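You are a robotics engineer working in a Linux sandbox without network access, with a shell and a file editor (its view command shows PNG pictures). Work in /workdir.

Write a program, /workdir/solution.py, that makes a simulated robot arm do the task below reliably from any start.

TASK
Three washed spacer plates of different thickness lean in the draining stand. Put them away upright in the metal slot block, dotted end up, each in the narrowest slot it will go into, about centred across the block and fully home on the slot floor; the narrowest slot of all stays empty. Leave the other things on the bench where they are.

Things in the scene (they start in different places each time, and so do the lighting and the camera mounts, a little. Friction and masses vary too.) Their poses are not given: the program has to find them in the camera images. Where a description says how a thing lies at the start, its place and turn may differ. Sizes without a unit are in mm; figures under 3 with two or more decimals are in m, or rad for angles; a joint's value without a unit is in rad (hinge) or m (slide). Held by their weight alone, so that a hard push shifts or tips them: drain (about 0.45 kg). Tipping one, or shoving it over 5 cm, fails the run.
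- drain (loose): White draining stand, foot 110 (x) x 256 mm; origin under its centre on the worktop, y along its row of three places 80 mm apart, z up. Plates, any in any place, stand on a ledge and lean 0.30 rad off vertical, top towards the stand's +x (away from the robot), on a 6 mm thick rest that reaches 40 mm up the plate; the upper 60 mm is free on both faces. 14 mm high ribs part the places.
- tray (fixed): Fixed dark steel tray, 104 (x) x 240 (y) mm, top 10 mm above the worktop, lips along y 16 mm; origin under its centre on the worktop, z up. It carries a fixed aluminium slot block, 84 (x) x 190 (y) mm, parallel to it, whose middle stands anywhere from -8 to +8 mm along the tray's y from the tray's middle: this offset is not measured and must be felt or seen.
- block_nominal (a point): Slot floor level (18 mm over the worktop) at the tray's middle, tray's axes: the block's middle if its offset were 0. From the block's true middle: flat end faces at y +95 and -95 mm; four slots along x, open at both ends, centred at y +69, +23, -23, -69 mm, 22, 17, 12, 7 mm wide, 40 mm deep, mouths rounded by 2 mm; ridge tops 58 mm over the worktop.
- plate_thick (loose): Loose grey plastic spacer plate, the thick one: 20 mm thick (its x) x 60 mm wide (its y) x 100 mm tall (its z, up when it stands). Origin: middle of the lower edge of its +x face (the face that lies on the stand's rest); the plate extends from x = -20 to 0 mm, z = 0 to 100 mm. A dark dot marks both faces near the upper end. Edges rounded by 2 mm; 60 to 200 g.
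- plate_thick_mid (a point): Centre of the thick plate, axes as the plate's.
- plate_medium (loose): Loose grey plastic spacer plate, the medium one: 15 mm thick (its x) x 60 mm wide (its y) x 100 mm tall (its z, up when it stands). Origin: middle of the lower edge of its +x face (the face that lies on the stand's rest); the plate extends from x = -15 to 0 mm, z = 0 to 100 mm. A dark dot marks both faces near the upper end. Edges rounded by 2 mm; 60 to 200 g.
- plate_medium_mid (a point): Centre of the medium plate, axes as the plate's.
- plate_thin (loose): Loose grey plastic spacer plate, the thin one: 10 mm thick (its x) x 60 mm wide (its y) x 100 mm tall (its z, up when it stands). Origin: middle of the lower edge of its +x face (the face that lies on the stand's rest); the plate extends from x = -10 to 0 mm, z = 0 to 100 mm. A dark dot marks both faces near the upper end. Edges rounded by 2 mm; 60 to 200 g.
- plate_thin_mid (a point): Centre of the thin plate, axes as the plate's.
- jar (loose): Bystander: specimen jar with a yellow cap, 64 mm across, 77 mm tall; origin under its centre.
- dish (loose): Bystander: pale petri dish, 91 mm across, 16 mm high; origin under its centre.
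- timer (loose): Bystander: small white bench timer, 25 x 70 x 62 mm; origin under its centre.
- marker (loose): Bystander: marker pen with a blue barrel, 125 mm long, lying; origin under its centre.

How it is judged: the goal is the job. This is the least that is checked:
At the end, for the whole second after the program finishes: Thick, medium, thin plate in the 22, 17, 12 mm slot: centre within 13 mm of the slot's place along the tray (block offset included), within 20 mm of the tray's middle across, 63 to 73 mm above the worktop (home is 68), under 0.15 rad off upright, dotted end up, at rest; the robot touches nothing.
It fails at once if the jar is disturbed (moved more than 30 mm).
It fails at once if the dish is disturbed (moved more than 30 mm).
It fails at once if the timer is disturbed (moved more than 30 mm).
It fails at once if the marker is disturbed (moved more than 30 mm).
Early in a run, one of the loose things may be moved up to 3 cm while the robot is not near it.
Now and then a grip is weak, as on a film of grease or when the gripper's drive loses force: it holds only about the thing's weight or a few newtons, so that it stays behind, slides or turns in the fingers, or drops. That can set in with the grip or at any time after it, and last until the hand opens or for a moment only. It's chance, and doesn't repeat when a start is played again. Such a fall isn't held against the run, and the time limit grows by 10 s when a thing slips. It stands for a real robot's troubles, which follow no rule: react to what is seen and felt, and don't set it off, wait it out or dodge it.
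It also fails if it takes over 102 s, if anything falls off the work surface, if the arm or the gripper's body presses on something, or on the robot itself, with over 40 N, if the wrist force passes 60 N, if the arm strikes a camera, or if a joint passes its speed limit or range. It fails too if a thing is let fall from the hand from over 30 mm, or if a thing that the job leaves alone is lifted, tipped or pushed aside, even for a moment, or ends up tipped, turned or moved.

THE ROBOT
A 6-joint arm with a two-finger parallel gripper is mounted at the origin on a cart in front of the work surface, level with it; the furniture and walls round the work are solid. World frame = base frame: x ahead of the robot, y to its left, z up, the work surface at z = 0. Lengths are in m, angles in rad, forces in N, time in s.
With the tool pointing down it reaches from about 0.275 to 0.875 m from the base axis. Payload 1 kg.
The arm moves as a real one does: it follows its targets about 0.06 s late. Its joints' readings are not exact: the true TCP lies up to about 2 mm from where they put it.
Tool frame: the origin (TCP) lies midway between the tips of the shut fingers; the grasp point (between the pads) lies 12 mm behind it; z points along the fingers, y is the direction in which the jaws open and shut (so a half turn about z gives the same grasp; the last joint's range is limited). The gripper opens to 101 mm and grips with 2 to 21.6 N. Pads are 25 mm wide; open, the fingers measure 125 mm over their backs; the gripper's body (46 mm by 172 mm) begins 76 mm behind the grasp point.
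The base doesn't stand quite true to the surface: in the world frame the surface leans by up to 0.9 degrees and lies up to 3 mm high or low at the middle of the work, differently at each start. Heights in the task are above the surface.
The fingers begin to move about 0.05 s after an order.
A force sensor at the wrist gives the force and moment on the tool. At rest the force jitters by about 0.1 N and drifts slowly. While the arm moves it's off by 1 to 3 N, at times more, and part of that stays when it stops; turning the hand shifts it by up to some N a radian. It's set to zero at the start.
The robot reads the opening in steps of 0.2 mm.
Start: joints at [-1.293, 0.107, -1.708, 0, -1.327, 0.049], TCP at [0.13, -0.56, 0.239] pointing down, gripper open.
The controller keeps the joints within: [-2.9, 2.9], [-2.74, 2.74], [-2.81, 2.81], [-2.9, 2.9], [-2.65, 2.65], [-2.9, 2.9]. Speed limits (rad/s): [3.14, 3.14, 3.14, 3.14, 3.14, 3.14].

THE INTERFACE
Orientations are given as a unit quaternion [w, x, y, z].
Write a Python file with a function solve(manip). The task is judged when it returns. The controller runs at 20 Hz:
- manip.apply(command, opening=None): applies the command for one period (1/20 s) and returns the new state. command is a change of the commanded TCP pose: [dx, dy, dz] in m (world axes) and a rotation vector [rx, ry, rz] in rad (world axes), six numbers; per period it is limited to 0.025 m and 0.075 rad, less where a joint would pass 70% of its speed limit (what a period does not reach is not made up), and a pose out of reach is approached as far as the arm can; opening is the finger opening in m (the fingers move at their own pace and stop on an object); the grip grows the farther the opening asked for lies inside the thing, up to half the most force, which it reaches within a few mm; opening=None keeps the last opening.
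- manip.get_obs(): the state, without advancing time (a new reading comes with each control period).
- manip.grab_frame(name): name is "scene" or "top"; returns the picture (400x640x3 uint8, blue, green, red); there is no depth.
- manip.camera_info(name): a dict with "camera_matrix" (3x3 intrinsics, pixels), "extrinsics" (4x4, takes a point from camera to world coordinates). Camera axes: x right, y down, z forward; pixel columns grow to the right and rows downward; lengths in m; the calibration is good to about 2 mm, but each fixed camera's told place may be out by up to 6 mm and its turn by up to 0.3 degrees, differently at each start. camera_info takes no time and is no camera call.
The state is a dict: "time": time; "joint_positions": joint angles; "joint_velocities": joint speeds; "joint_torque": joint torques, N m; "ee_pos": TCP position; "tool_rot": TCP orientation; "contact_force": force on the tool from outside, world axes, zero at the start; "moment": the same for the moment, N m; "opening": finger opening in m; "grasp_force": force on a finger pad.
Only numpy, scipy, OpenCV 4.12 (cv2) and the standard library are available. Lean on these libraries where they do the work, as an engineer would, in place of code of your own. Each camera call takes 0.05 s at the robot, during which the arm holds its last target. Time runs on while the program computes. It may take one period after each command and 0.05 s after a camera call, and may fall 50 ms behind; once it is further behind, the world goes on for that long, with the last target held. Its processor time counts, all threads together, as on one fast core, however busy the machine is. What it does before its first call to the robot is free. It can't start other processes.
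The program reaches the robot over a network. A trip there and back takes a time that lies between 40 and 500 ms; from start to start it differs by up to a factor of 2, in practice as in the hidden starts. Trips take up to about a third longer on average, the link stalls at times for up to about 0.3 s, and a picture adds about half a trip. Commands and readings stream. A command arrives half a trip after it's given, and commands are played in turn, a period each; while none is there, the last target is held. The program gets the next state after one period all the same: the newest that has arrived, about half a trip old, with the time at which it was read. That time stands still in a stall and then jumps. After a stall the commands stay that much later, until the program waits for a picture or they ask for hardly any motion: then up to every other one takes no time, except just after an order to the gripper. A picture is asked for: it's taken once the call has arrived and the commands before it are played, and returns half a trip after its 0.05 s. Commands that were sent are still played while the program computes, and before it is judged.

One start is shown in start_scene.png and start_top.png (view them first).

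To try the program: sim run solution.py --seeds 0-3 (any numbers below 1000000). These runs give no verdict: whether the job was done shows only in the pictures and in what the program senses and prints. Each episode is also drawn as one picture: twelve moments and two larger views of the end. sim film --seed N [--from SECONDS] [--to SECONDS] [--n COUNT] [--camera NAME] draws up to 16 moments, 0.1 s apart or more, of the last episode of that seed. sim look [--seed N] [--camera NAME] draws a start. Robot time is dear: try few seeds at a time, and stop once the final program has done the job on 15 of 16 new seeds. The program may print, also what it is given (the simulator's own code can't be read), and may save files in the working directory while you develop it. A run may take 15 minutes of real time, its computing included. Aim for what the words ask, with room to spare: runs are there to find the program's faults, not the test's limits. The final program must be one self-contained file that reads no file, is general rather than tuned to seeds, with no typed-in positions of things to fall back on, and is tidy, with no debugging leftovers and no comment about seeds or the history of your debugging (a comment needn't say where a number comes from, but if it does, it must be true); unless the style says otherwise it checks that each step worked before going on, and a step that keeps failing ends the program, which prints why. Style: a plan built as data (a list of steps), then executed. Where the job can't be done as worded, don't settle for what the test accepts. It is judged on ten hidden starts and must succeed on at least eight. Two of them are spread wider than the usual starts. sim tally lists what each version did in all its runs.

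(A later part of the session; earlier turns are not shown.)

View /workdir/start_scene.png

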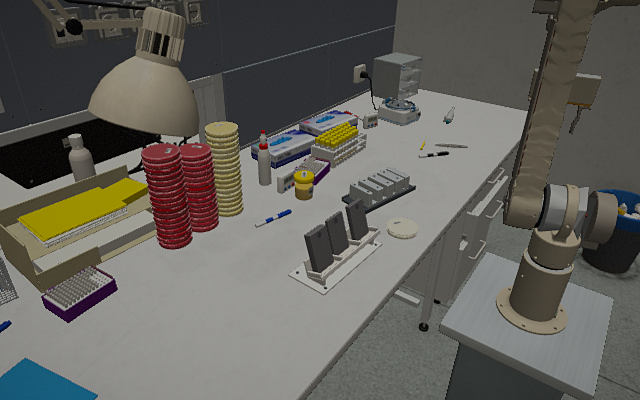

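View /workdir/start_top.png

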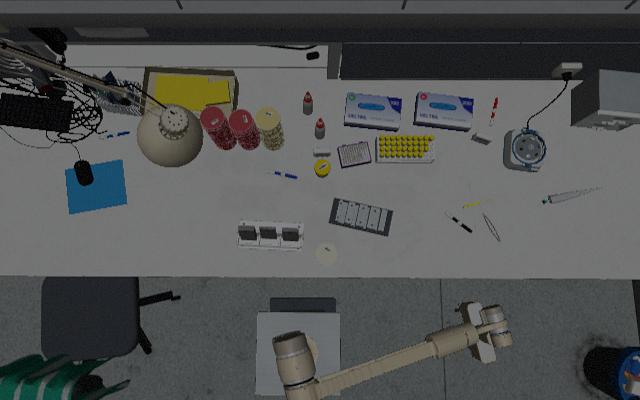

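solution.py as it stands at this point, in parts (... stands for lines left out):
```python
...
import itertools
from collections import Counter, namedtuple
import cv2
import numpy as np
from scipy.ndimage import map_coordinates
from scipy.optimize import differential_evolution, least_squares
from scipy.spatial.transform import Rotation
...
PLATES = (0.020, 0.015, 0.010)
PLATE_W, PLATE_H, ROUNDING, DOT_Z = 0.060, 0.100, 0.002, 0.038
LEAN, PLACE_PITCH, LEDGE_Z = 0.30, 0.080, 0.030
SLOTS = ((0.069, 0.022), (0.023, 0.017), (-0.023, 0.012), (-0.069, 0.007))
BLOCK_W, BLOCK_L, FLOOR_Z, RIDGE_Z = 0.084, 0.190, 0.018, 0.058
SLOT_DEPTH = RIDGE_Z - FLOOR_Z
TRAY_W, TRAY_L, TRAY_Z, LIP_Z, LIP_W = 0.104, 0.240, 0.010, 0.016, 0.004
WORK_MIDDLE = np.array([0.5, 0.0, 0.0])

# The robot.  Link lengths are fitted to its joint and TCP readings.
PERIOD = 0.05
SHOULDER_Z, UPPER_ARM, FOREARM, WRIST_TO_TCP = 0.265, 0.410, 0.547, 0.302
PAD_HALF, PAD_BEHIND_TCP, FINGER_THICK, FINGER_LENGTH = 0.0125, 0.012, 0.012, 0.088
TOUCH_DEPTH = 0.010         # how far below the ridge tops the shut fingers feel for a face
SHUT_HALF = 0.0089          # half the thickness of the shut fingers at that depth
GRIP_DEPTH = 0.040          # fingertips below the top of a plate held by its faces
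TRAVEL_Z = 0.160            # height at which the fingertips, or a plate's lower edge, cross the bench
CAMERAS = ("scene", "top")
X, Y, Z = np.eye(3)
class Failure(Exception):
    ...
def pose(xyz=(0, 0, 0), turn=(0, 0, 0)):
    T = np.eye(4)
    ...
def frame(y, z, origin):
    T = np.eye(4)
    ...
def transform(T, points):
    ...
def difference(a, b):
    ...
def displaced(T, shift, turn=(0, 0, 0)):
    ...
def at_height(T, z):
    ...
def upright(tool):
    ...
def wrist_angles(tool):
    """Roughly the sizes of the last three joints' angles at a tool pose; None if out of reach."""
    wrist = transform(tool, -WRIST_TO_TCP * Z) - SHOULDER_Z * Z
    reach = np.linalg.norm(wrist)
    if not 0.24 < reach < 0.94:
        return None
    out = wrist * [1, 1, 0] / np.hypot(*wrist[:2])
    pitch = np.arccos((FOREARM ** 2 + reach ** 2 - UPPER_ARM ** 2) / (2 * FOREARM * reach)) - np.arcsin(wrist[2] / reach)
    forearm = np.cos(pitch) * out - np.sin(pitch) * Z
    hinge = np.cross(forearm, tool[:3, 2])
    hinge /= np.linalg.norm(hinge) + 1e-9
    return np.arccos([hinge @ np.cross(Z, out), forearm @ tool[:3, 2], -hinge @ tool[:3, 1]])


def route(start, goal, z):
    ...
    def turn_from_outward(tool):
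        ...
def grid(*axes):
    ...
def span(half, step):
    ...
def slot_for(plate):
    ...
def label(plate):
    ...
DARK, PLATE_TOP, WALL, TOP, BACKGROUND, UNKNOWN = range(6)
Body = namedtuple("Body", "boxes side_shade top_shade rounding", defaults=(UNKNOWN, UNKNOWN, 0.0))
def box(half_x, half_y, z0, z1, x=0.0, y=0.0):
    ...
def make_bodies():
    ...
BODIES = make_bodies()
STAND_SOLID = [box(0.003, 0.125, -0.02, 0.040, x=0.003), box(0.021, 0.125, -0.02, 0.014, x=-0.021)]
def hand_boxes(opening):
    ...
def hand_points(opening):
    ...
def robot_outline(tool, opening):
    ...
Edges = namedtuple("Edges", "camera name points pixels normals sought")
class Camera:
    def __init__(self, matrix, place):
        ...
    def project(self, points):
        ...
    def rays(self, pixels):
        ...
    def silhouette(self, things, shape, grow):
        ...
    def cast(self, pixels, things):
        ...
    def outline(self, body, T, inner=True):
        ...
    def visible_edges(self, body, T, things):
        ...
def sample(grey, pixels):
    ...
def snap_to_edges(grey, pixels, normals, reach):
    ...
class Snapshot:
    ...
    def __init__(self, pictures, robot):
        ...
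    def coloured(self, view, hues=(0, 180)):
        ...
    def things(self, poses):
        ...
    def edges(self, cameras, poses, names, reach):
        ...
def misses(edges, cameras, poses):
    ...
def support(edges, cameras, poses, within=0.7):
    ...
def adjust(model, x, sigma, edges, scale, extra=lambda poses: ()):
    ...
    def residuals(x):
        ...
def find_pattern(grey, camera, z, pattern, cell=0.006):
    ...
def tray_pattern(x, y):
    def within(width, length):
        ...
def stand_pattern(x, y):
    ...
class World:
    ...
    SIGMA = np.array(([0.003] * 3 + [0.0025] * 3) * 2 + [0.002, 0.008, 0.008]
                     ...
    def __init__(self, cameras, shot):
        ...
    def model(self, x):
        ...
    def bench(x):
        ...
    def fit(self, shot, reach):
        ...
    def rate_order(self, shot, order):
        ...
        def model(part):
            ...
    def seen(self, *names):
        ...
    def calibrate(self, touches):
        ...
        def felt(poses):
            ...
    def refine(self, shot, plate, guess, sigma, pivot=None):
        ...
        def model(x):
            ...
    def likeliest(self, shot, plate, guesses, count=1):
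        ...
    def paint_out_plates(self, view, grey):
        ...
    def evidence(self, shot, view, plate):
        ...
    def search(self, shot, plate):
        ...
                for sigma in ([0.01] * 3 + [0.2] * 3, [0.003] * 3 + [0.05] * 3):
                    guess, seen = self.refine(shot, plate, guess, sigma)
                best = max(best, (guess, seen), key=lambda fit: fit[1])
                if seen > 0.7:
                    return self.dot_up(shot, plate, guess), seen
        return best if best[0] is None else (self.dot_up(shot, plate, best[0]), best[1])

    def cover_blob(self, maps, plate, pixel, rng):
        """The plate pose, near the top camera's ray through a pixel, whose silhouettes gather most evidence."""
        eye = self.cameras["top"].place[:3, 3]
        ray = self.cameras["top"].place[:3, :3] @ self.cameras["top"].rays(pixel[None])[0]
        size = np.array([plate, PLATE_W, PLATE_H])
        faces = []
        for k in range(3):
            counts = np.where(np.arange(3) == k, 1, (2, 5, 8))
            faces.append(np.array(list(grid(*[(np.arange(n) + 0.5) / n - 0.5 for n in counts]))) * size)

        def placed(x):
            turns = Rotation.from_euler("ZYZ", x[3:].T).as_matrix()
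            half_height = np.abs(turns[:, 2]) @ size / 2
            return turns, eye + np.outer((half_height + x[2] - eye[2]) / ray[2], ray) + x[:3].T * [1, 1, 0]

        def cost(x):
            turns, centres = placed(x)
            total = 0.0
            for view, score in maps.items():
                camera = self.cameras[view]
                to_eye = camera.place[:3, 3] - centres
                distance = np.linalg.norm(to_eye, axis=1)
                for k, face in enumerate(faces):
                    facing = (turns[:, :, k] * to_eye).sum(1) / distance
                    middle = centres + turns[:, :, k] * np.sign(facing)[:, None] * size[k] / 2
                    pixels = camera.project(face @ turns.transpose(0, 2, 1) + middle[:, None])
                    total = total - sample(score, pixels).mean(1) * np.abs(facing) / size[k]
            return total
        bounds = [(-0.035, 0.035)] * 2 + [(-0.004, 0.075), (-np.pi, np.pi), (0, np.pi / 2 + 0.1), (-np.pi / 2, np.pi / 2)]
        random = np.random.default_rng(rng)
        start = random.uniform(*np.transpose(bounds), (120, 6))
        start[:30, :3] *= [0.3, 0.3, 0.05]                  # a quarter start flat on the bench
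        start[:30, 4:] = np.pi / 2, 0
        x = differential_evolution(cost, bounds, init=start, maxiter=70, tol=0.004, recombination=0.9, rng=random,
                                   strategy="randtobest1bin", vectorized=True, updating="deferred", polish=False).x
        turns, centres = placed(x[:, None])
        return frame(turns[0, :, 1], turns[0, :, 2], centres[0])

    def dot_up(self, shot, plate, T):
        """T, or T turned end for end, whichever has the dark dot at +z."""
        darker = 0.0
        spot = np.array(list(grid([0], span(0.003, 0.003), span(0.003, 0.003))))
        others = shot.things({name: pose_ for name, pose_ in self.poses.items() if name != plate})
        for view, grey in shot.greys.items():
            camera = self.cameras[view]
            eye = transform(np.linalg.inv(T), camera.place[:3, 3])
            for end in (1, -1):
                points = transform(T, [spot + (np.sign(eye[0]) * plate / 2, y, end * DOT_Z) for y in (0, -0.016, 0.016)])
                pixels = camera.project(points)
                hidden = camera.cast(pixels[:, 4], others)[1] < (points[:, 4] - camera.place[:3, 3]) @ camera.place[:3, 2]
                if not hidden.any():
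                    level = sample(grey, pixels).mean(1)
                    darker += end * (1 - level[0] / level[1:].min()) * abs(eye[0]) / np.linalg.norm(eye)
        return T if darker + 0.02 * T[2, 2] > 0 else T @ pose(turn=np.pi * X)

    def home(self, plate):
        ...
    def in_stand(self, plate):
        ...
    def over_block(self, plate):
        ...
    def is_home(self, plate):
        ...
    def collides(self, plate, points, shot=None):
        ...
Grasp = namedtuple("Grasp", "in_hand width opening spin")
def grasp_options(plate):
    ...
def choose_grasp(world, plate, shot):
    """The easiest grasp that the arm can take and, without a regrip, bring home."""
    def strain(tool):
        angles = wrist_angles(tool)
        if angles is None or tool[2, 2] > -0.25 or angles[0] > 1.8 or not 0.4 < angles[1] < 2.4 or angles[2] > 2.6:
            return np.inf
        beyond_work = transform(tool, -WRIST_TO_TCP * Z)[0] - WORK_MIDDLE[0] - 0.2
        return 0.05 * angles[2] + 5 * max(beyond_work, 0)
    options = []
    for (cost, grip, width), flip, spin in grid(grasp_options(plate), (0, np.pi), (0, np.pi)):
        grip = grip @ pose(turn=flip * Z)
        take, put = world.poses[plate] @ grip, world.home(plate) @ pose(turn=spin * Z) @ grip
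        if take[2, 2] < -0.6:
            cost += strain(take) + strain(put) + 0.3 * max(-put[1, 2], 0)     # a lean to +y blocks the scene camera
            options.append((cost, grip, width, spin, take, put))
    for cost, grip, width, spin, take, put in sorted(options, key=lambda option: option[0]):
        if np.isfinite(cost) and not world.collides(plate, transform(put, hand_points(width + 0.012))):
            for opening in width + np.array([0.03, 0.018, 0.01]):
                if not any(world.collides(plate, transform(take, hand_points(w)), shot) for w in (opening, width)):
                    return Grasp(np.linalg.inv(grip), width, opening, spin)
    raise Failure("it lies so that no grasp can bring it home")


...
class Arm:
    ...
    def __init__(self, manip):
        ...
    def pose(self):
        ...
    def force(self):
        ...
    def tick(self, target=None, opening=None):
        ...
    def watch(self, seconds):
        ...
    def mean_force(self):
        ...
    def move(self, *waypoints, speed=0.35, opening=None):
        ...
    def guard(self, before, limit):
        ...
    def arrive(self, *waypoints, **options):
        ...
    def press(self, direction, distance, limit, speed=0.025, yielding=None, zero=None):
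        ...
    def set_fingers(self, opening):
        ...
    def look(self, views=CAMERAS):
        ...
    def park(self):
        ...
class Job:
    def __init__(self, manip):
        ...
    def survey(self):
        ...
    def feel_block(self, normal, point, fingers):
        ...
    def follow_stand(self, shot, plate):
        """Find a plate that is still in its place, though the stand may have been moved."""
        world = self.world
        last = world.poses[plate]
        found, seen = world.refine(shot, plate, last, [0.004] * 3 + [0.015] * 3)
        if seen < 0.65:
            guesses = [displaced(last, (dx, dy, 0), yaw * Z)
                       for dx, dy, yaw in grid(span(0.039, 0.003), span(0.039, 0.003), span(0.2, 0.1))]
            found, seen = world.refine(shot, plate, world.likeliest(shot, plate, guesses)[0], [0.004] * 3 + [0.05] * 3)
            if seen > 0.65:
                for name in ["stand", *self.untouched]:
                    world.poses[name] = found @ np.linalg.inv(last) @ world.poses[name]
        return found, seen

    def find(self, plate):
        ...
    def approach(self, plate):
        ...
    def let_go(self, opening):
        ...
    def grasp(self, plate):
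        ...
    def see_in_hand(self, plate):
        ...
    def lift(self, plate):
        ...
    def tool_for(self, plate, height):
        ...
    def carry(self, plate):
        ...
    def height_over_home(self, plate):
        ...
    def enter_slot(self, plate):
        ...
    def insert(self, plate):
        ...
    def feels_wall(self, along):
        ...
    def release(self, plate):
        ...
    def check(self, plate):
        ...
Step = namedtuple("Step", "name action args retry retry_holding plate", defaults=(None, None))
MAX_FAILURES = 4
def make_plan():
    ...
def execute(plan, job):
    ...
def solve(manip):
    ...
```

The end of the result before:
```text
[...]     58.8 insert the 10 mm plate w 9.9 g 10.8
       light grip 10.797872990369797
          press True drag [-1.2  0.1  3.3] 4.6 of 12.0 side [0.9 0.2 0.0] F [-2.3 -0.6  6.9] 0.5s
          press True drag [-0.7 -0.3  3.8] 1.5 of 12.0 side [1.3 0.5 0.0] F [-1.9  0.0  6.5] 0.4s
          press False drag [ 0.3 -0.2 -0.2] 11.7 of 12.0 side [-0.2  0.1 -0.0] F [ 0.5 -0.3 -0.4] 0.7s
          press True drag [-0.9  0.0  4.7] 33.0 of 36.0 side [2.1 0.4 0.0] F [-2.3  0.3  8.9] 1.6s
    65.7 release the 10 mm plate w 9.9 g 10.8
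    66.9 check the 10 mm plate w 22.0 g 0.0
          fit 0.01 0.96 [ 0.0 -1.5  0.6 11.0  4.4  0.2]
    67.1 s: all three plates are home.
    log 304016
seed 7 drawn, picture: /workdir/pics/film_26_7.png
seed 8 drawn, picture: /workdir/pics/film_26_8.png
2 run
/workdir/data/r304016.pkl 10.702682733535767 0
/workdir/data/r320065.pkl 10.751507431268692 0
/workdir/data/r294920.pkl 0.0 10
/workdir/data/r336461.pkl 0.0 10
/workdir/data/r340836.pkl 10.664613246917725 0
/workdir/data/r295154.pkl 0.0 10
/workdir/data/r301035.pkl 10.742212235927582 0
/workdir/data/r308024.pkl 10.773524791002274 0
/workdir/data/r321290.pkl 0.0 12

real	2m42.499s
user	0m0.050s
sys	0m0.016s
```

```bash
cd /workdir; python3 - <<'E'
exec(open('ed.py').read())
rep("world.poses[name] = found @ np.linalg.inv(last) @ world.poses[name]","world.poses[name] = displaced(world.poses[name], difference(last, found)[:3])")
save()
E
awk 'length>120{print FILENAME": "FNR": "length}' solution.py; sed -n 1,140p solution.py | head -5; sed -n '/^# -* the arm/,$p' solution.py
```

```text
solution.py: 92: 121
solution.py: 519: 122
solution.py: 538: 121
solution.py: 540: 122
"""Put three spacer plates from the draining stand into their slots in the slot block.

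The things are found by fitting box models to edges in both cameras.  Touching the block
then ties the cameras to the arm.  The job itself is a list of steps (see make_plan), each
of which checks its own result.
# ---------------------------------------------------------------- the arm

class Arm:
    """Motion and feeling.  `target` is the commanded pose; readings trail it by the link's delay."""

    def __init__(self, manip):
        self.manip = manip
        self.state = manip.get_obs()
        self.target = self.pose
        self.start = self.pose
        self.held_width = None

    @property
    def pose(self):
        turn = Rotation.from_quat(self.state["tool_rot"], scalar_first=True)
        return pose(self.state["ee_pos"], turn.as_rotvec())

    @property
    def force(self):
        return np.array(self.state["contact_force"])

    def tick(self, target=None, opening=None):
        target = self.target if target is None else target
        self.state = self.manip.apply(difference(self.target, target), opening)
        self.target = target
        if self.held_width and self.state["opening"] < self.held_width - 0.003:
            self.held_width = None
            raise Failure("the plate slipped out of the fingers")

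    def watch(self, seconds):
        """Hold still and return the readings from this long a stretch of the robot's time."""
        states = [self.state]
        while self.state["time"] < states[0]["time"] + seconds - 0.01:
            self.tick()
            states.append(self.state)
        return states

    def mean_force(self):
        return np.mean([s["contact_force"] for s in self.watch(0.15)], axis=0)

    def move(self, *waypoints, speed=0.35, opening=None):
        """Run through the waypoints on smooth legs that overlap a little at the corners."""
        start, legs, begin, last = self.target, [], 0.0, self.target
        for waypoint in waypoints:
            change = difference(last, waypoint)
            length, angle = np.linalg.norm(change[:3]), np.linalg.norm(change[3:])
            if legs and length < 1e-4 and angle < 1e-3:
                continue
            duration = max(1.57 * length / speed, 1.57 * angle / 1.3, np.sqrt(4.93 * length / 0.9), 0.2)
            if legs:
                begin += legs[-1][1] - 0.3 * min(duration, legs[-1][1])
            legs.append((begin, duration, change))
            last = waypoint
        before = self.force
        for t in np.arange(PERIOD, begin + legs[-1][1] + PERIOD, PERIOD):
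            target = start
            for t0, length, change in legs:
                share = (1 - np.cos(np.pi * np.clip((t - t0) / length, 0, 1))) / 2
                target = displaced(target, share * change[:3], share * change[3:])
            self.tick(target, opening)
            self.guard(before, 12)

    def guard(self, before, limit):
        """Ease off and fail if the force on the hand has grown by more than the limit."""
        if np.linalg.norm(self.force) > np.linalg.norm(before) + limit:
            self.move(self.pose)
            raise Failure("the hand ran into something")

    def arrive(self, *waypoints, **options):
        """Move, wait until the arm is there, and make up for what it fell short by."""
        goal, before = waypoints[-1], self.force
        self.move(*waypoints, **options)
        for _ in range(3):
            since = self.state["time"]
            while self.state["time"] < since + 0.9 or np.abs(self.state["joint_velocities"]).max() > 0.03:
                self.tick()
                error = difference(self.pose, goal)
                if np.linalg.norm(error[:3]) < 0.001 and np.linalg.norm(error[3:]) < 0.005:
                    return
                if self.state["time"] > since + 3:
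                    break
            self.guard(before, 6)
            self.target = self.pose
            self.move(goal)
        raise Failure("the arm can't reach its goal")

    def press(self, direction, distance, limit, speed=0.025, yielding=None, zero=None):
        """Advance until the force against the hand passes the limit; say whether it did, and the forces felt.

        The target never leads the last reading by more than `lead`, which bounds the force however
        late the readings come.  Along `yielding` the hand gives way to side forces.
        """
        lead = 0.005
        zero = self.mean_force() if zero is None else zero
        origin, sent, pushed, loads = self.target[:3, 3], 0.0, 0, []
        deadline = self.state["time"] + 3 + 4 * distance / speed
        while self.state["time"] < deadline:
            gone = (self.state["ee_pos"] - origin) @ direction
            loads.append(self.force - zero)
            pushed = pushed + 1 if -loads[-1] @ direction > limit else 0
            if pushed >= 2 or gone > distance - 0.0007:
                return pushed >= 2, np.array(loads)
            step = np.clip(min(gone + lead, distance + lead / 2) - sent, 0, speed * PERIOD)
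            sent += step
            shift = step * direction
            if yielding is not None:
                side = loads[-1] @ yielding
                shift = shift + yielding * np.clip(side - np.clip(side, -1.5, 1.5), -3, 3) * 5e-5
            self.tick(displaced(self.target, shift))
        return True, np.array(loads)

    def set_fingers(self, opening):
        """Order an opening, wait for the fingers to stop, and return the opening reached."""
        self.held_width = None
        self.tick(opening=opening)
        since, before = self.state["time"], self.state["opening"]
        while self.state["time"] < since + 2:
            widths = [s["opening"] for s in self.watch(0.1)]
            stopped = widths[-1] < before - 0.004 and np.ptp(widths) < 0.0003
            if abs(widths[-1] - opening) < 0.0015 or stopped:
                break
        return self.state["opening"]

    def look(self, views=CAMERAS):
        pictures = {view: self.manip.grab_frame(view) for view in views}
        self.tick()
        return Snapshot(pictures, robot_outline(self.pose, self.state["opening"]))

    def park(self):
        """Go back to where the arm started, clear of both cameras' view of the bench."""
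        if np.linalg.norm(difference(self.target, self.start)) > 0.05:
            self.move(*route(self.target, self.start, max(self.target[2, 3], TRAVEL_Z)), self.start, speed=0.5)


# ---------------------------------------------------------------- the steps

class Job:
    def __init__(self, manip):
        self.manip, self.arm = manip, Arm(manip)
        self.world = None
        self.touches = []
        self.untouched, self.done = set(PLATES), set()
        self.grip = None
        self.way_out = None         # direction in which the held plate comes free

    def survey(self):
        infos = {view: self.manip.camera_info(view) for view in CAMERAS}
        cameras = {view: Camera(info["camera_matrix"], info["extrinsics"]) for view, info in infos.items()}
        self.world = World(cameras, self.arm.look())
        if self.world.seen("tray", "block") < 0.5:
            raise Failure("the slot block is not to be seen")
        if self.world.seen(*PLATES) < 0.5:
            raise Failure("the plates are not to be seen in the stand")

    def feel_block(self, normal, point, fingers):
        """Touch a face of the block at a point; the shut fingers reach `fingers` beyond the TCP that way."""
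        arm, block = self.arm, self.world.poses["block"]
        margin = 0.014
        start = block @ frame(-Y, -Z, point + (fingers + margin) * normal)
        above = at_height(start, block[2, 3] + RIDGE_Z + 0.025)
        if not self.touches:
            arm.arrive(at_height(start, TRAVEL_Z), opening=0.0, speed=0.5)
        arm.arrive(above, start)
        outward = block[:3, :3] @ normal
        touched, _ = arm.press(-outward, 2 * margin, 3.0)
        contact = arm.state["ee_pos"] - fingers * outward
        arm.move(displaced(arm.pose, 0.006 * outward), above)
        if not touched:
            raise Failure("the block is not where it was seen")
        self.touches.append((normal, normal @ point, contact))
        self.world.calibrate(self.touches)

    def follow_stand(self, shot, plate):
        """Find a plate that is still in its place, though the stand may have been moved."""
        world = self.world
        last = world.poses[plate]
        found, seen = world.refine(shot, plate, last, [0.004] * 3 + [0.015] * 3)
        if seen < 0.65:
            guesses = [displaced(last, (dx, dy, 0), yaw * Z)
                       for dx, dy, yaw in grid(span(0.039, 0.003), span(0.039, 0.003), span(0.2, 0.1))]
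            found, seen = world.refine(shot, plate, world.likeliest(shot, plate, guesses)[0], [0.004] * 3 + [0.05] * 3)
            if seen > 0.65:
                for name in ["stand", *self.untouched]:
                    world.poses[name] = displaced(world.poses[name], difference(last, found)[:3])
        return found, seen

    def find(self, plate):
        arm, world = self.arm, self.world
        seen, overview = 0.0, None
        if plate in self.untouched:
            found, seen = self.follow_stand(arm.look(), plate)
        elif not world.over_block(plate):
            found, seen = world.refine(arm.look(), plate, world.poses[plate], [0.004] * 3 + [0.05] * 3)
        if seen < 0.65:
            arm.park()
            overview = arm.look()
            found, seen = world.refine(overview, plate, world.home(plate), [0.002, 0.008, 0.004, 0.05, 0.03, 0.02])
            if seen < 0.7:
                found, seen = max((found, seen), world.search(overview, plate), key=lambda fit: fit[1])
        if seen < 0.5:
            raise Failure("it is not to be seen")
        world.poses[plate] = found
        if world.is_home(plate):
            self.done.add(plate)
        else:
            self.grip = choose_grasp(world, plate, overview)

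    def approach(self, plate):
        arm, world = self.arm, self.world
        T = world.poses[plate]
        above = T @ np.linalg.inv(self.grip.in_hand) @ pose(-(GRIP_DEPTH + 0.02) * Z)
        height = max(above[2, 3], arm.target[2, 3], TRAVEL_Z)
        arm.arrive(*route(arm.target, above, height), above, opening=self.grip.opening, speed=0.5)
        if plate in self.untouched:
            found, seen = world.refine(arm.look(["scene"]), plate, T, [0.002] * 3 + [0.01] * 3)
            if seen < 0.4 or np.linalg.norm(found[:3, 3] - T[:3, 3]) > 0.004:
                arm.park()
                raise Failure("it has moved")

    def let_go(self, opening):
        """Open the fingers and draw them back, clear of the plate."""
        arm = self.arm
        if arm.set_fingers(opening) < opening - 0.006:
            arm.held_width = self.grip.width
            raise Failure("the fingers did not open")
        back = arm.target @ pose(-(GRIP_DEPTH + 0.015) * Z)
        arm.move(back, at_height(back, max(back[2, 3], TRAVEL_Z)))

    def grasp(self, plate):
        arm, grip, T = self.arm, self.grip, self.world.poses[plate]
        tool = T @ np.linalg.inv(grip.in_hand)
        self.untouched.discard(plate)
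        self.way_out = T[:3, 2] if T[2, 2] > 0.9 else Z
        if grip.width == plate and T[2, 2] > 0.9:
            arm.arrive(tool)
        else:
            arm.arrive(tool @ pose(-0.01 * Z))
            touched, _ = arm.press(tool[:3, 2], 0.016, 3.0)
            arm.arrive(displaced(arm.pose, 0.0015 * Z) if touched else tool)
        width = arm.set_fingers(0.0)
        if abs(width - grip.width) > 0.002:
            self.let_go(grip.opening)
            raise Failure(f"the fingers closed to {width * 1000:.1f} mm")
        arm.held_width = width

    def see_in_hand(self, plate):
        """Measure how the plate sits in the fingers; return how far its lower edge has moved there, if seen."""
        world, before = self.world, self.grip.in_hand
        shot = self.arm.look(["scene"] if self.grip.width == plate else CAMERAS)
        tool = self.arm.pose
        pad = tool @ pose(-PAD_BEHIND_TCP * Z)
        sigma = [0.008, 1e-5, 0.008, 1e-4, 0.1, 1e-4]
        found, seen = world.refine(shot, plate, tool @ before, sigma, pad)
        if seen < 0.75:
            hanging = pose(PAD_BEHIND_TCP * Z) @ before
            shifts = span(0.045, 0.003) if self.grip.width == plate else span(0.009, 0.003)
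            guesses = [pad @ pose((dx, 0, dz), turn * Y) @ hanging
                       for dx, dz, turn in grid(span(0.009, 0.003), shifts, span(0.84, 0.07))]
            fits = [world.refine(shot, plate, g, sigma, pad) for g in world.likeliest(shot, plate, guesses, 4)]
            other = max(fits, key=lambda fit: fit[1])
            if other[1] > seen + 0.1:
                found, seen = other
        if seen < 0.55:
            return None
        self.grip = self.grip._replace(in_hand=np.linalg.inv(tool) @ found)
        return np.linalg.norm((self.grip.in_hand - before) @ [0, 0, -PLATE_H / 2, 1])

    def lift(self, plate):
        """Raise the plate a little and, if the grip is not holding, set it down again."""
        arm, rise = self.arm, 0.02
        in_view = self.world.in_stand(plate) and self.see_in_hand(plate) is not None
        arm.arrive(displaced(arm.target, rise * self.way_out), speed=0.1)
        slid = (in_view and self.see_in_hand(plate)) or 0.0
        squeeze = arm.state["grasp_force"]
        if squeeze < 5 or slid > 0.005:
            arm.press(-self.way_out, rise, 2.5)
            arm.move(arm.pose)
            self.let_go(self.grip.opening)
            raise Failure(f"the grip is weak ({squeeze:.1f} N, slid {slid * 1000:.0f} mm)")

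    def tool_for(self, plate, height):
        """Tool pose that holds the plate over its slot, this far above home."""
        return self.world.home(plate) @ pose(height * Z, self.grip.spin * Z) @ np.linalg.inv(self.grip.in_hand)

    def carry(self, plate):
        arm = self.arm
        clear = displaced(arm.target, 0.03 * self.way_out)
        hover = self.tool_for(plate, SLOT_DEPTH + 0.05)
        self.way_out = Z
        arm.arrive(clear, *route(clear, hover, self.tool_for(plate, TRAVEL_Z - FLOOR_Z)[2, 3]), hover)
        if (self.see_in_hand(plate) or 0.0) > 0.012 and self.grip.width != plate:
            arm.arrive(self.tool_for(plate, SLOT_DEPTH + 0.05))
            self.see_in_hand(plate)

    def height_over_home(self, plate):
        return (self.arm.pose[:3, 3] - self.tool_for(plate, 0)[:3, 3]) @ self.world.poses["block"][:3, 2]

    def enter_slot(self, plate):
        """Try the slot's mouth at small sideways steps until the plate goes in; return the free force."""
        arm, block = self.arm, self.world.poses["block"]
        along, up = block[:3, 1], block[:3, 2]
        mouth, gap = SLOT_DEPTH, 0.005
        for offset in 0.0014 * np.array([0, -1, 1, -2, 2, -3, 3, -4, 4]):
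            arm.arrive(displaced(self.tool_for(plate, mouth + gap), offset * along))
            zero = arm.mean_force()
            blocked, loads = arm.press(-up, gap + 0.007, 3.0, zero=zero)
            drag = arm.mean_force() - zero if blocked else loads[-4:].mean(0)
            height = self.height_over_home(plate)
            # In a weak grip a blocked plate slides up the fingers: the hand gets down, but feels a drag.
            if height < mouth - 0.003 and drag @ up < 1.0 + 0.7 * abs(drag @ along):
                return zero
            mouth = height
            arm.move(displaced(arm.pose, gap * up))
        raise Failure("it won't go into the slot")

    def insert(self, plate):
        arm, block = self.arm, self.world.poses["block"]
        along, up = block[:3, 1], block[:3, 2]
        zero = self.enter_slot(plate)
        depth = (arm.target[:3, 3] - self.tool_for(plate, -0.005)[:3, 3]) @ up
        limit = 4.5 if self.grip.width == plate else 7.0
        landed, _ = arm.press(-up, max(depth, 0.002), limit, speed=0.04, yielding=along, zero=zero)
        height = self.height_over_home(plate)
        arm.move(arm.pose)
        if landed and height > 0.008:
            raise Failure(f"it stops {height * 1000:.0f} mm above the slot's floor")
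        if not landed and not self.feels_wall(along):
            raise Failure("it slid up in the fingers instead of going in")

    def feels_wall(self, along):
        """Whether the held plate is stopped sideways, as it is inside a slot."""
        arm = self.arm
        middle = arm.target
        stopped, _ = arm.press(along, 0.004, 3.0, speed=0.012)
        pried_open = arm.state["opening"] > arm.held_width + 0.001
        arm.move(middle)
        return stopped or pried_open

    def release(self, plate):
        self.let_go(self.grip.width + 0.012)

    def check(self, plate):
        world = self.world
        shot = self.arm.look(["scene"])
        world.poses[plate], seen = world.refine(shot, plate, world.home(plate), [0.001, 0.008, 0.008, 0.08, 0.02, 0.01])
        if seen < 0.5 or not world.is_home(plate):
            raise Failure("it is not seen to be home")
        self.done.add(plate)


# ---------------------------------------------------------------- the plan

# After a failure the plan goes on from step `retry`, or from `retry_holding` if a plate is in the hand.
# The steps for a plate are skipped once that plate is home.
Step = namedtuple("Step", "name action args retry retry_holding plate", defaults=(None, None))
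MAX_FAILURES = 4


def make_plan():
    side_z = RIDGE_Z - TOUCH_DEPTH
    ridge_y = (SLOTS[0][0] + SLOTS[1][0]) / 2
    plan = [Step("survey the bench", Job.survey, (), "survey the bench")]
    for face, normal, point, fingers in (("top", Z, (0, 0, RIDGE_Z), 0.0),
                                         ("side", -X, (-BLOCK_W / 2, ridge_y, side_z), PAD_HALF),
                                         ("end", Y, (0, BLOCK_L / 2, side_z), SHUT_HALF)):
        name = f"feel the block's {face}"
        plan.append(Step(name, Job.feel_block, (normal, np.array(point), fingers), name))
    for plate in PLATES:
        for action, retry_holding in ((Job.find, Job.find), (Job.approach, Job.find), (Job.grasp, Job.release),
                                      (Job.lift, Job.carry), (Job.carry, Job.carry), (Job.insert, Job.carry),
                                      (Job.release, Job.release), (Job.check, Job.find)):
            name, retry, retry_holding = (f"{a.__name__} the {label(plate)}" for a in (action, Job.find, retry_holding))
            plan.append(Step(name, action, (plate,), retry, retry_holding, plate))
    return plan


def execute(plan, job):
    names, failures, i = [step.name for step in plan], Counter(), 0
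    while i < len(plan):
        step = plan[i]
        try:
            if step.plate not in job.done:
                step.action(job, *step.args)
            i += 1
        except Failure as why:
            failures[step.name] += 1
            print(f"{job.arm.state['time']:.1f} s: could not {step.name}: {why}")
            if failures[step.name] >= MAX_FAILURES:
                print(f"Giving up: this step has failed {MAX_FAILURES} times.")
                return
            i = names.index(step.retry_holding if job.arm.held_width else step.retry)
    print(f"{job.arm.state['time']:.1f} s: all three plates are home.")


def solve(manip):
    execute(make_plan(), Job(manip))
```

```bash
cd /workdir; python3 - <<'E'
exec(open('ed.py').read())
rep('''PERIOD = 0.05
''','''PERIOD = 0.05
TURN_RATE, ACCELERATION = 1.3, 0.9
''')
rep('''            duration = max(1.57 * length / speed, 1.57 * angle / 1.3, np.sqrt(4.93 * length / 0.9), 0.2)
''','''            duration = max(np.pi / 2 * max(length / speed, angle / TURN_RATE),
                           np.pi * np.sqrt(length / ACCELERATION / 2), 0.2)
''')
rep('''            for t0, length, change in legs:
                share = (1 - np.cos(np.pi * np.clip((t - t0) / length, 0, 1))) / 2
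''','''            for t0, duration, change in legs:
                share = (1 - np.cos(np.pi * np.clip((t - t0) / duration, 0, 1))) / 2
''')
rep('''        self.grip = None
''','''        self.approaches, self.lifts = Counter(), Counter()
        self.grip = None
''')
rep('''        if plate in self.untouched:
            found, seen = world.refine(arm.look(["scene"])''','''        self.approaches[plate] += 1
        if self.approaches[plate] == 1:     # a second approach follows a fresh look from both cameras
            found, seen = world.refine(arm.look(["scene"])''')
rep('''        arm, rise = self.arm, 0.02
        in_view = self.world.in_stand(plate) and self.see_in_hand(plate) is not None
''','''        arm, planned, rise = self.arm, self.grip, 0.02
        self.lifts[plate] += 1
        # Neighbours can fool this close look, so after two set-downs only the fingers' readings count.
        in_view = self.lifts[plate] <= 2 and self.world.in_stand(plate) and self.see_in_hand(plate) is not None
''')
rep('''        squeeze = arm.state["grasp_force"]
''','''        squeeze, self.grip = arm.state["grasp_force"], planned
''')
rep('''            self.let_go(grip.opening)
            raise Failure(f"the fingers closed''','''            self.let_go(grip.opening)
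            for other in self.untouched:
                if abs(width - other) < 0.001:      # two plates were mistaken for each other
                    poses[plate], poses[other] = poses[other], poses[plate]
            raise Failure(f"the fingers closed''')
rep('''        arm, grip, T = self.arm, self.grip, self.world.poses[plate]
''','''        arm, grip, poses = self.arm, self.grip, self.world.poses
        T = poses[plate]
''')
rep("plate else 7.0","plate else 6.0")
rep('''        world.poses[plate], seen = world.refine(shot, plate, world.home(plate), [0.001, 0.008, 0.008, 0.08, 0.02, 0.01])
        if seen < 0.5 or''','''        sigma = [0.001, 0.008, 0.008, 0.08, 0.02, 0.01]
        world.poses[plate], seen = world.refine(shot, plate, world.home(plate), sigma)
        if seen < 0.6 or''')
rep('''    pitch = np.arccos((FOREARM ** 2 + reach ** 2 - UPPER_ARM ** 2) / (2 * FOREARM * reach)) - np.arcsin(wrist[2] / reach)
''','''    pitch = np.arccos((FOREARM ** 2 + reach ** 2 - UPPER_ARM ** 2) / (2 * FOREARM * reach))
    pitch -= np.arcsin(wrist[2] / reach)
''')
rep('''        bounds = [(-0.035, 0.035)] * 2 + [(-0.004, 0.075), (-np.pi, np.pi), (0, np.pi / 2 + 0.1), (-np.pi / 2, np.pi / 2)]
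''','''        bounds = [(-0.035, 0.035), (-0.035, 0.035), (-0.004, 0.075),        # off the ray, and off the bench
                  (-np.pi, np.pi), (0, np.pi / 2 + 0.1), (-np.pi / 2, np.pi / 2)]
''')
rep('''                points = transform(T, [spot + (np.sign(eye[0]) * plate / 2, y, end * DOT_Z) for y in (0, -0.016, 0.016)])
                pixels = camera.project(points)
                hidden = camera.cast(pixels[:, 4], others)[1] < (points[:, 4] - camera.place[:3, 3]) @ camera.place[:3, 2]
                if not hidden.any():
''','''                middles = np.array([(np.sign(eye[0]) * plate / 2, y, end * DOT_Z) for y in (0, -0.016, 0.016)])
                pixels = camera.project(transform(T, middles[:, None] + spot))
                depths = transform(np.linalg.inv(camera.place) @ T, middles)[:, 2]
                if (camera.cast(pixels.mean(1), others)[1] > depths).all():
''')
rep("{name: pose_ for name, pose_ in self.poses.items() if name != plate}","{name: self.poses[name] for name in self.poses if name != plate}")
rep("def cover_blob(self, maps, plate, pixel, rng):","def cover_blob(self, maps, plate, pixel, attempt):")
rep("np.random.default_rng(rng)","np.random.default_rng(attempt)")
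rep('''    def survey(self):
''','''    def survey(self):
        """Find the tray, the block and the three plates."""
''')
rep('''    def find(self, plate):
''','''    def find(self, plate):
        """Locate the plate, where it was or wherever it has fallen, and choose a grasp."""
''')
rep('''    def approach(self, plate):
''','''    def approach(self, plate):
        """Bring the open hand just short of the plate and see that it is still there."""
''')
rep('''    def grasp(self, plate):
''','''    def grasp(self, plate):
        """Close on the plate (feeling for the bench if it lies) and check its size."""
''')
rep('''    def carry(self, plate):
''','''    def carry(self, plate):
        """Take the plate to above its slot and measure how it now sits in the fingers."""
''')
rep('''    def insert(self, plate):
''','''    def insert(self, plate):
        """Lower the plate into the slot until the floor is felt."""
''')
rep('''    def check(self, plate):
''','''    def check(self, plate):
        """See that the plate stands home."""
''')
rep('''    def strain(tool):
''','''    def strain(tool):
        """Infinite near joint limits and the wrist's singularity; else a cost for twist and for reaching far."""
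''')
save()
E
awk 'length>120{print FILENAME": "FNR": "length}' solution.py; OMP_NUM_THREADS=1 timeout 25 python3 -u t3.py | head -8; time sim run solution.py --seeds 100-107
```

```text
0 0 0.015 seen 1.00 t 0.27 0.06 dp 1.5 dz 0.00 dx 0.01 w 0.060 zz -0.27 op 0.090 [-0.96  0.27 -0.  ]
0 1 0.015 seen 0.99 t 0.25 0.05 dp 0.9 dz 0.01 dx 0.01 w 0.060 zz -0.66 op 0.090 [0.31 0.95 0.01]
0 2 0.015 seen 0.98 t 0.21 0.24 dp 0.8 dz 0.00 dx 0.00 NONE [ 0.59 -0.16  0.02] [0.47 0.2  0.  ] [ 0.87 -0.4  -0.27]
0 3 0.015 seen 0.91 t 0.36 0.03 dp 0.8 dz 0.01 dx 0.02 NONE [ 0.57 -0.11  0.03] [0.47 0.2  0.  ] [ 1.   -0.03  0.  ]
1 0 0.02 seen 0.95 t 0.21 0.07 dp 1.5 dz 0.01 dx 0.03 w 0.060 zz -0.54 op 0.090 [-0.85  0.53  0.  ]
1 1 0.01 seen 0.99 t 0.35 0.07 dp 1.3 dz 0.01 dx 0.01 w 0.060 zz -0.66 op 0.090 [-0.1   1.    0.01]
1 2 0.02 seen 0.93 t 0.22 0.05 dp 1.0 dz 0.00 dx 0.00 w 0.060 zz -0.54 op 0.090 [-0.08 -0.96 -0.27]
1 3 0.015 seen 0.97 t 0.40 0.03 dp 0.7 dz 0.00 dx 0.02 NONE [ 0.44 -0.33  0.03] [ 0.54 -0.23 -0.  ] [ 0.62 -0.78 -0.  ]
seed 100: ran (62.33 s, 1.14 s of it while the program computed)
  peaks (forces smoothed over 0.04 s; joint_speed as a share of its limit): {'wrist_N': 8.87, 'joint_speed': 0.41}
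  printed:
    60.9 s: all three plates are home.
seed 101: ran (64.47 s, 1.49 s of it while the program computed)
  peaks (forces smoothed over 0.04 s; joint_speed as a share of its limit): {'wrist_N': 9.51, 'joint_speed': 0.31}
  printed:
    63.0 s: all three plates are home.
seed 102: ran (61.68 s, 1.4 s of it while the program computed)
  peaks (forces smoothed over 0.04 s; joint_speed as a share of its limit): {'wrist_N': 10.29, 'joint_speed': 0.43}
  printed:
    60.3 s: all three plates are home.
seed 103: ran (72.19 s, 1.81 s of it while the program computed)
  peaks (forces smoothed over 0.04 s; joint_speed as a share of its limit): {'wrist_N': 9.28, 'joint_speed': 0.51}
  printed:
    70.8 s: all three plates are home.
seed 104: ran (66.74 s, 1.13 s of it while the program computed)
  peaks (forces smoothed over 0.04 s; joint_speed as a share of its limit): {'wrist_N': 10.7, 'joint_speed': 0.42}
  printed:
    65.3 s: all three plates are home.
seed 105: ran (63.67 s, 1.88 s of it while the program computed)
  peaks (forces smoothed over 0.04 s; joint_speed as a share of its limit): {'wrist_N': 10.05, 'joint_speed': 0.42}
  printed:
    62.2 s: all three plates are home.
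seed 106: ran (62.83 s, 1.52 s of it while the program computed)
  peaks (forces smoothed over 0.04 s; joint_speed as a share of its limit): {'wrist_N': 8.89, 'joint_speed': 0.29}
  printed:
    61.4 s: all three plates are home.
seed 107: ran (70.18 s, 2.67 s of it while the program computed)
  peaks (forces smoothed over 0.04 s; joint_speed as a share of its limit): {'wrist_N': 10.6, 'joint_speed': 0.45}
  printed:
    24.0 s: could not lift the 20 mm plate: the grip is weak (10.7 N, slid 5 mm)
    68.8 s: all three plates are home.
seed 100 drawn, picture: /workdir/pics/film_34_100.png
seed 101 drawn, picture: /workdir/pics/film_34_101.png
seed 102 drawn, picture: /workdir/pics/film_34_102.png
seed 103 drawn, picture: /workdir/pics/film_34_103.png
seed 104 drawn, picture: /workdir/pics/film_34_104.png
seed 105 drawn, picture: /workdir/pics/film_34_105.png
seed 106 drawn, picture: /workdir/pics/film_34_106.png
seed 107 drawn, picture: /workdir/pics/film_34_107.png
8 run
Traceback (most recent call last):
  File "/workdir/t3.py", line 38, in <module>
    print(i,k,p,'seen %.2f t %.2f %.2f'%(seen,t,time.process_time()-t2),'dp %.1f'%(np.linalg.norm(f[:3,3]-T[:3,3])*1e3),'dz %.2f dx %.2f'%(np.arccos(min(1,f[:3,2]@T[:3,2])),np.arccos(min(1,abs(f[:3,0]@T[:3,0])))),gs,T[:3,2])
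    ~~~~~^^^^^^^^^^^^^^^^^^^^^^^^^^^^^^^^^^^^^^^^^^^^^^^^^^^^^^^^^^^^^^^^^^^^^^^^^^^^^^^^^^^^^^^^^^^^^^^^^^^^^^^^^^^^^^^^^^^^^^^^^^^^^^^^^^^^^^^^^^^^^^^^^^^^^^^^^^^^^^^^^^^^^^^^^^^^^^^^^^^^^^^^^^^^^^^^^^^^^^^^^^^^^^^^^^^^^^^
BrokenPipeError: [Errno 32] Broken pipe

real	3m47.222s
user	0m0.039s
sys	0m0.011s
```

```bash
cd /workdir; cat > ends.py <<'E'
import cv2,glob,sys,numpy as np
I=[]
for k in range(int(sys.argv[1]),int(sys.argv[1])+8):
    a=cv2.imread(sorted(glob.glob('pics/film_*_%d.png'%k))[-1])[675+130:675+370,600+200:600+470]
    a=cv2.resize(a,None,fx=1.85,fy=1.85,interpolation=cv2.INTER_CUBIC); cv2.putText(a,str(k),(5,25),0,.8,(0,0,255),2); I.append(a)
cv2.imwrite(sys.argv[2],np.vstack([np.hstack(I[:4]),np.hstack(I[4:])]))
E
python3 ends.py 100 z1.png; sim film --seed 107 --from 20 --to 24 --n 8; sim run solution.py --seeds 108-115 | grep -v drawn; python3 ends.py 108 z2.png; sim tally | tail -2
```

View /workdir/z1.png

View /workdir/z2.png

```text
picture: /workdir/pics/part_1_107.png
seed 108: ran (62.73 s, 1.52 s of it while the program computed)
  peaks (forces smoothed over 0.04 s; joint_speed as a share of its limit): {'wrist_N': 9.74, 'joint_speed': 0.4}
  printed:
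    61.3 s: all three plates are home.
seed 109: ran (60.58 s, 1.57 s of it while the program computed)
  peaks (forces smoothed over 0.04 s; joint_speed as a share of its limit): {'wrist_N': 9.64, 'joint_speed': 0.26}
  printed:
    59.2 s: all three plates are home.
seed 110: ran (65.87 s, 1.64 s of it while the program computed)
  peaks (forces smoothed over 0.04 s; joint_speed as a share of its limit): {'wrist_N': 10.12, 'joint_speed': 0.29}
  printed:
    20.7 s: could not grasp the 20 mm plate: the fingers closed to 10.0 mm
    64.5 s: all three plates are home.
seed 111: ran (62.81 s, 2.29 s of it while the program computed)
  peaks (forces smoothed over 0.04 s; joint_speed as a share of its limit): {'wrist_N': 11.68, 'joint_speed': 0.44}
  printed:
    61.4 s: all three plates are home.
seed 112: ran (70.55 s, 1.61 s of it while the program computed)
  peaks (forces smoothed over 0.04 s; joint_speed as a share of its limit): {'wrist_N': 14.25, 'joint_speed': 0.42}
  printed:
    23.7 s: could not lift the 20 mm plate: the grip is weak (7.9 N, slid 22 mm)
    69.1 s: all three plates are home.
seed 113: ran (61.75 s, 2.56 s of it while the program computed)
  peaks (forces smoothed over 0.04 s; joint_speed as a share of its limit): {'wrist_N': 11.26, 'joint_speed': 0.44}
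  printed:
    60.3 s: all three plates are home.
seed 114: ran (60.52 s, 2.1 s of it while the program computed)
  peaks (forces smoothed over 0.04 s; joint_speed as a share of its limit): {'wrist_N': 9.7, 'joint_speed': 0.27}
  printed:
    59.1 s: all three plates are home.
seed 115: ran (63.91 s, 2.67 s of it while the program computed)
  peaks (forces smoothed over 0.04 s; joint_speed as a share of its limit): {'wrist_N': 8.55, 'joint_speed': 0.56}
  printed:
    62.5 s: all three plates are home.
8 run
version 8, dev.py: 2 runs, on seeds 7-8; peak wrist force 11 N, highest fall 0 mm, largest shift of a thing to be left alone 0 mm
version 9, solution.py as it stands: 16 runs, on seeds 100-115; peak wrist force 14 N, highest fall 0 mm, largest shift of a thing to be left alone 5 mm
```

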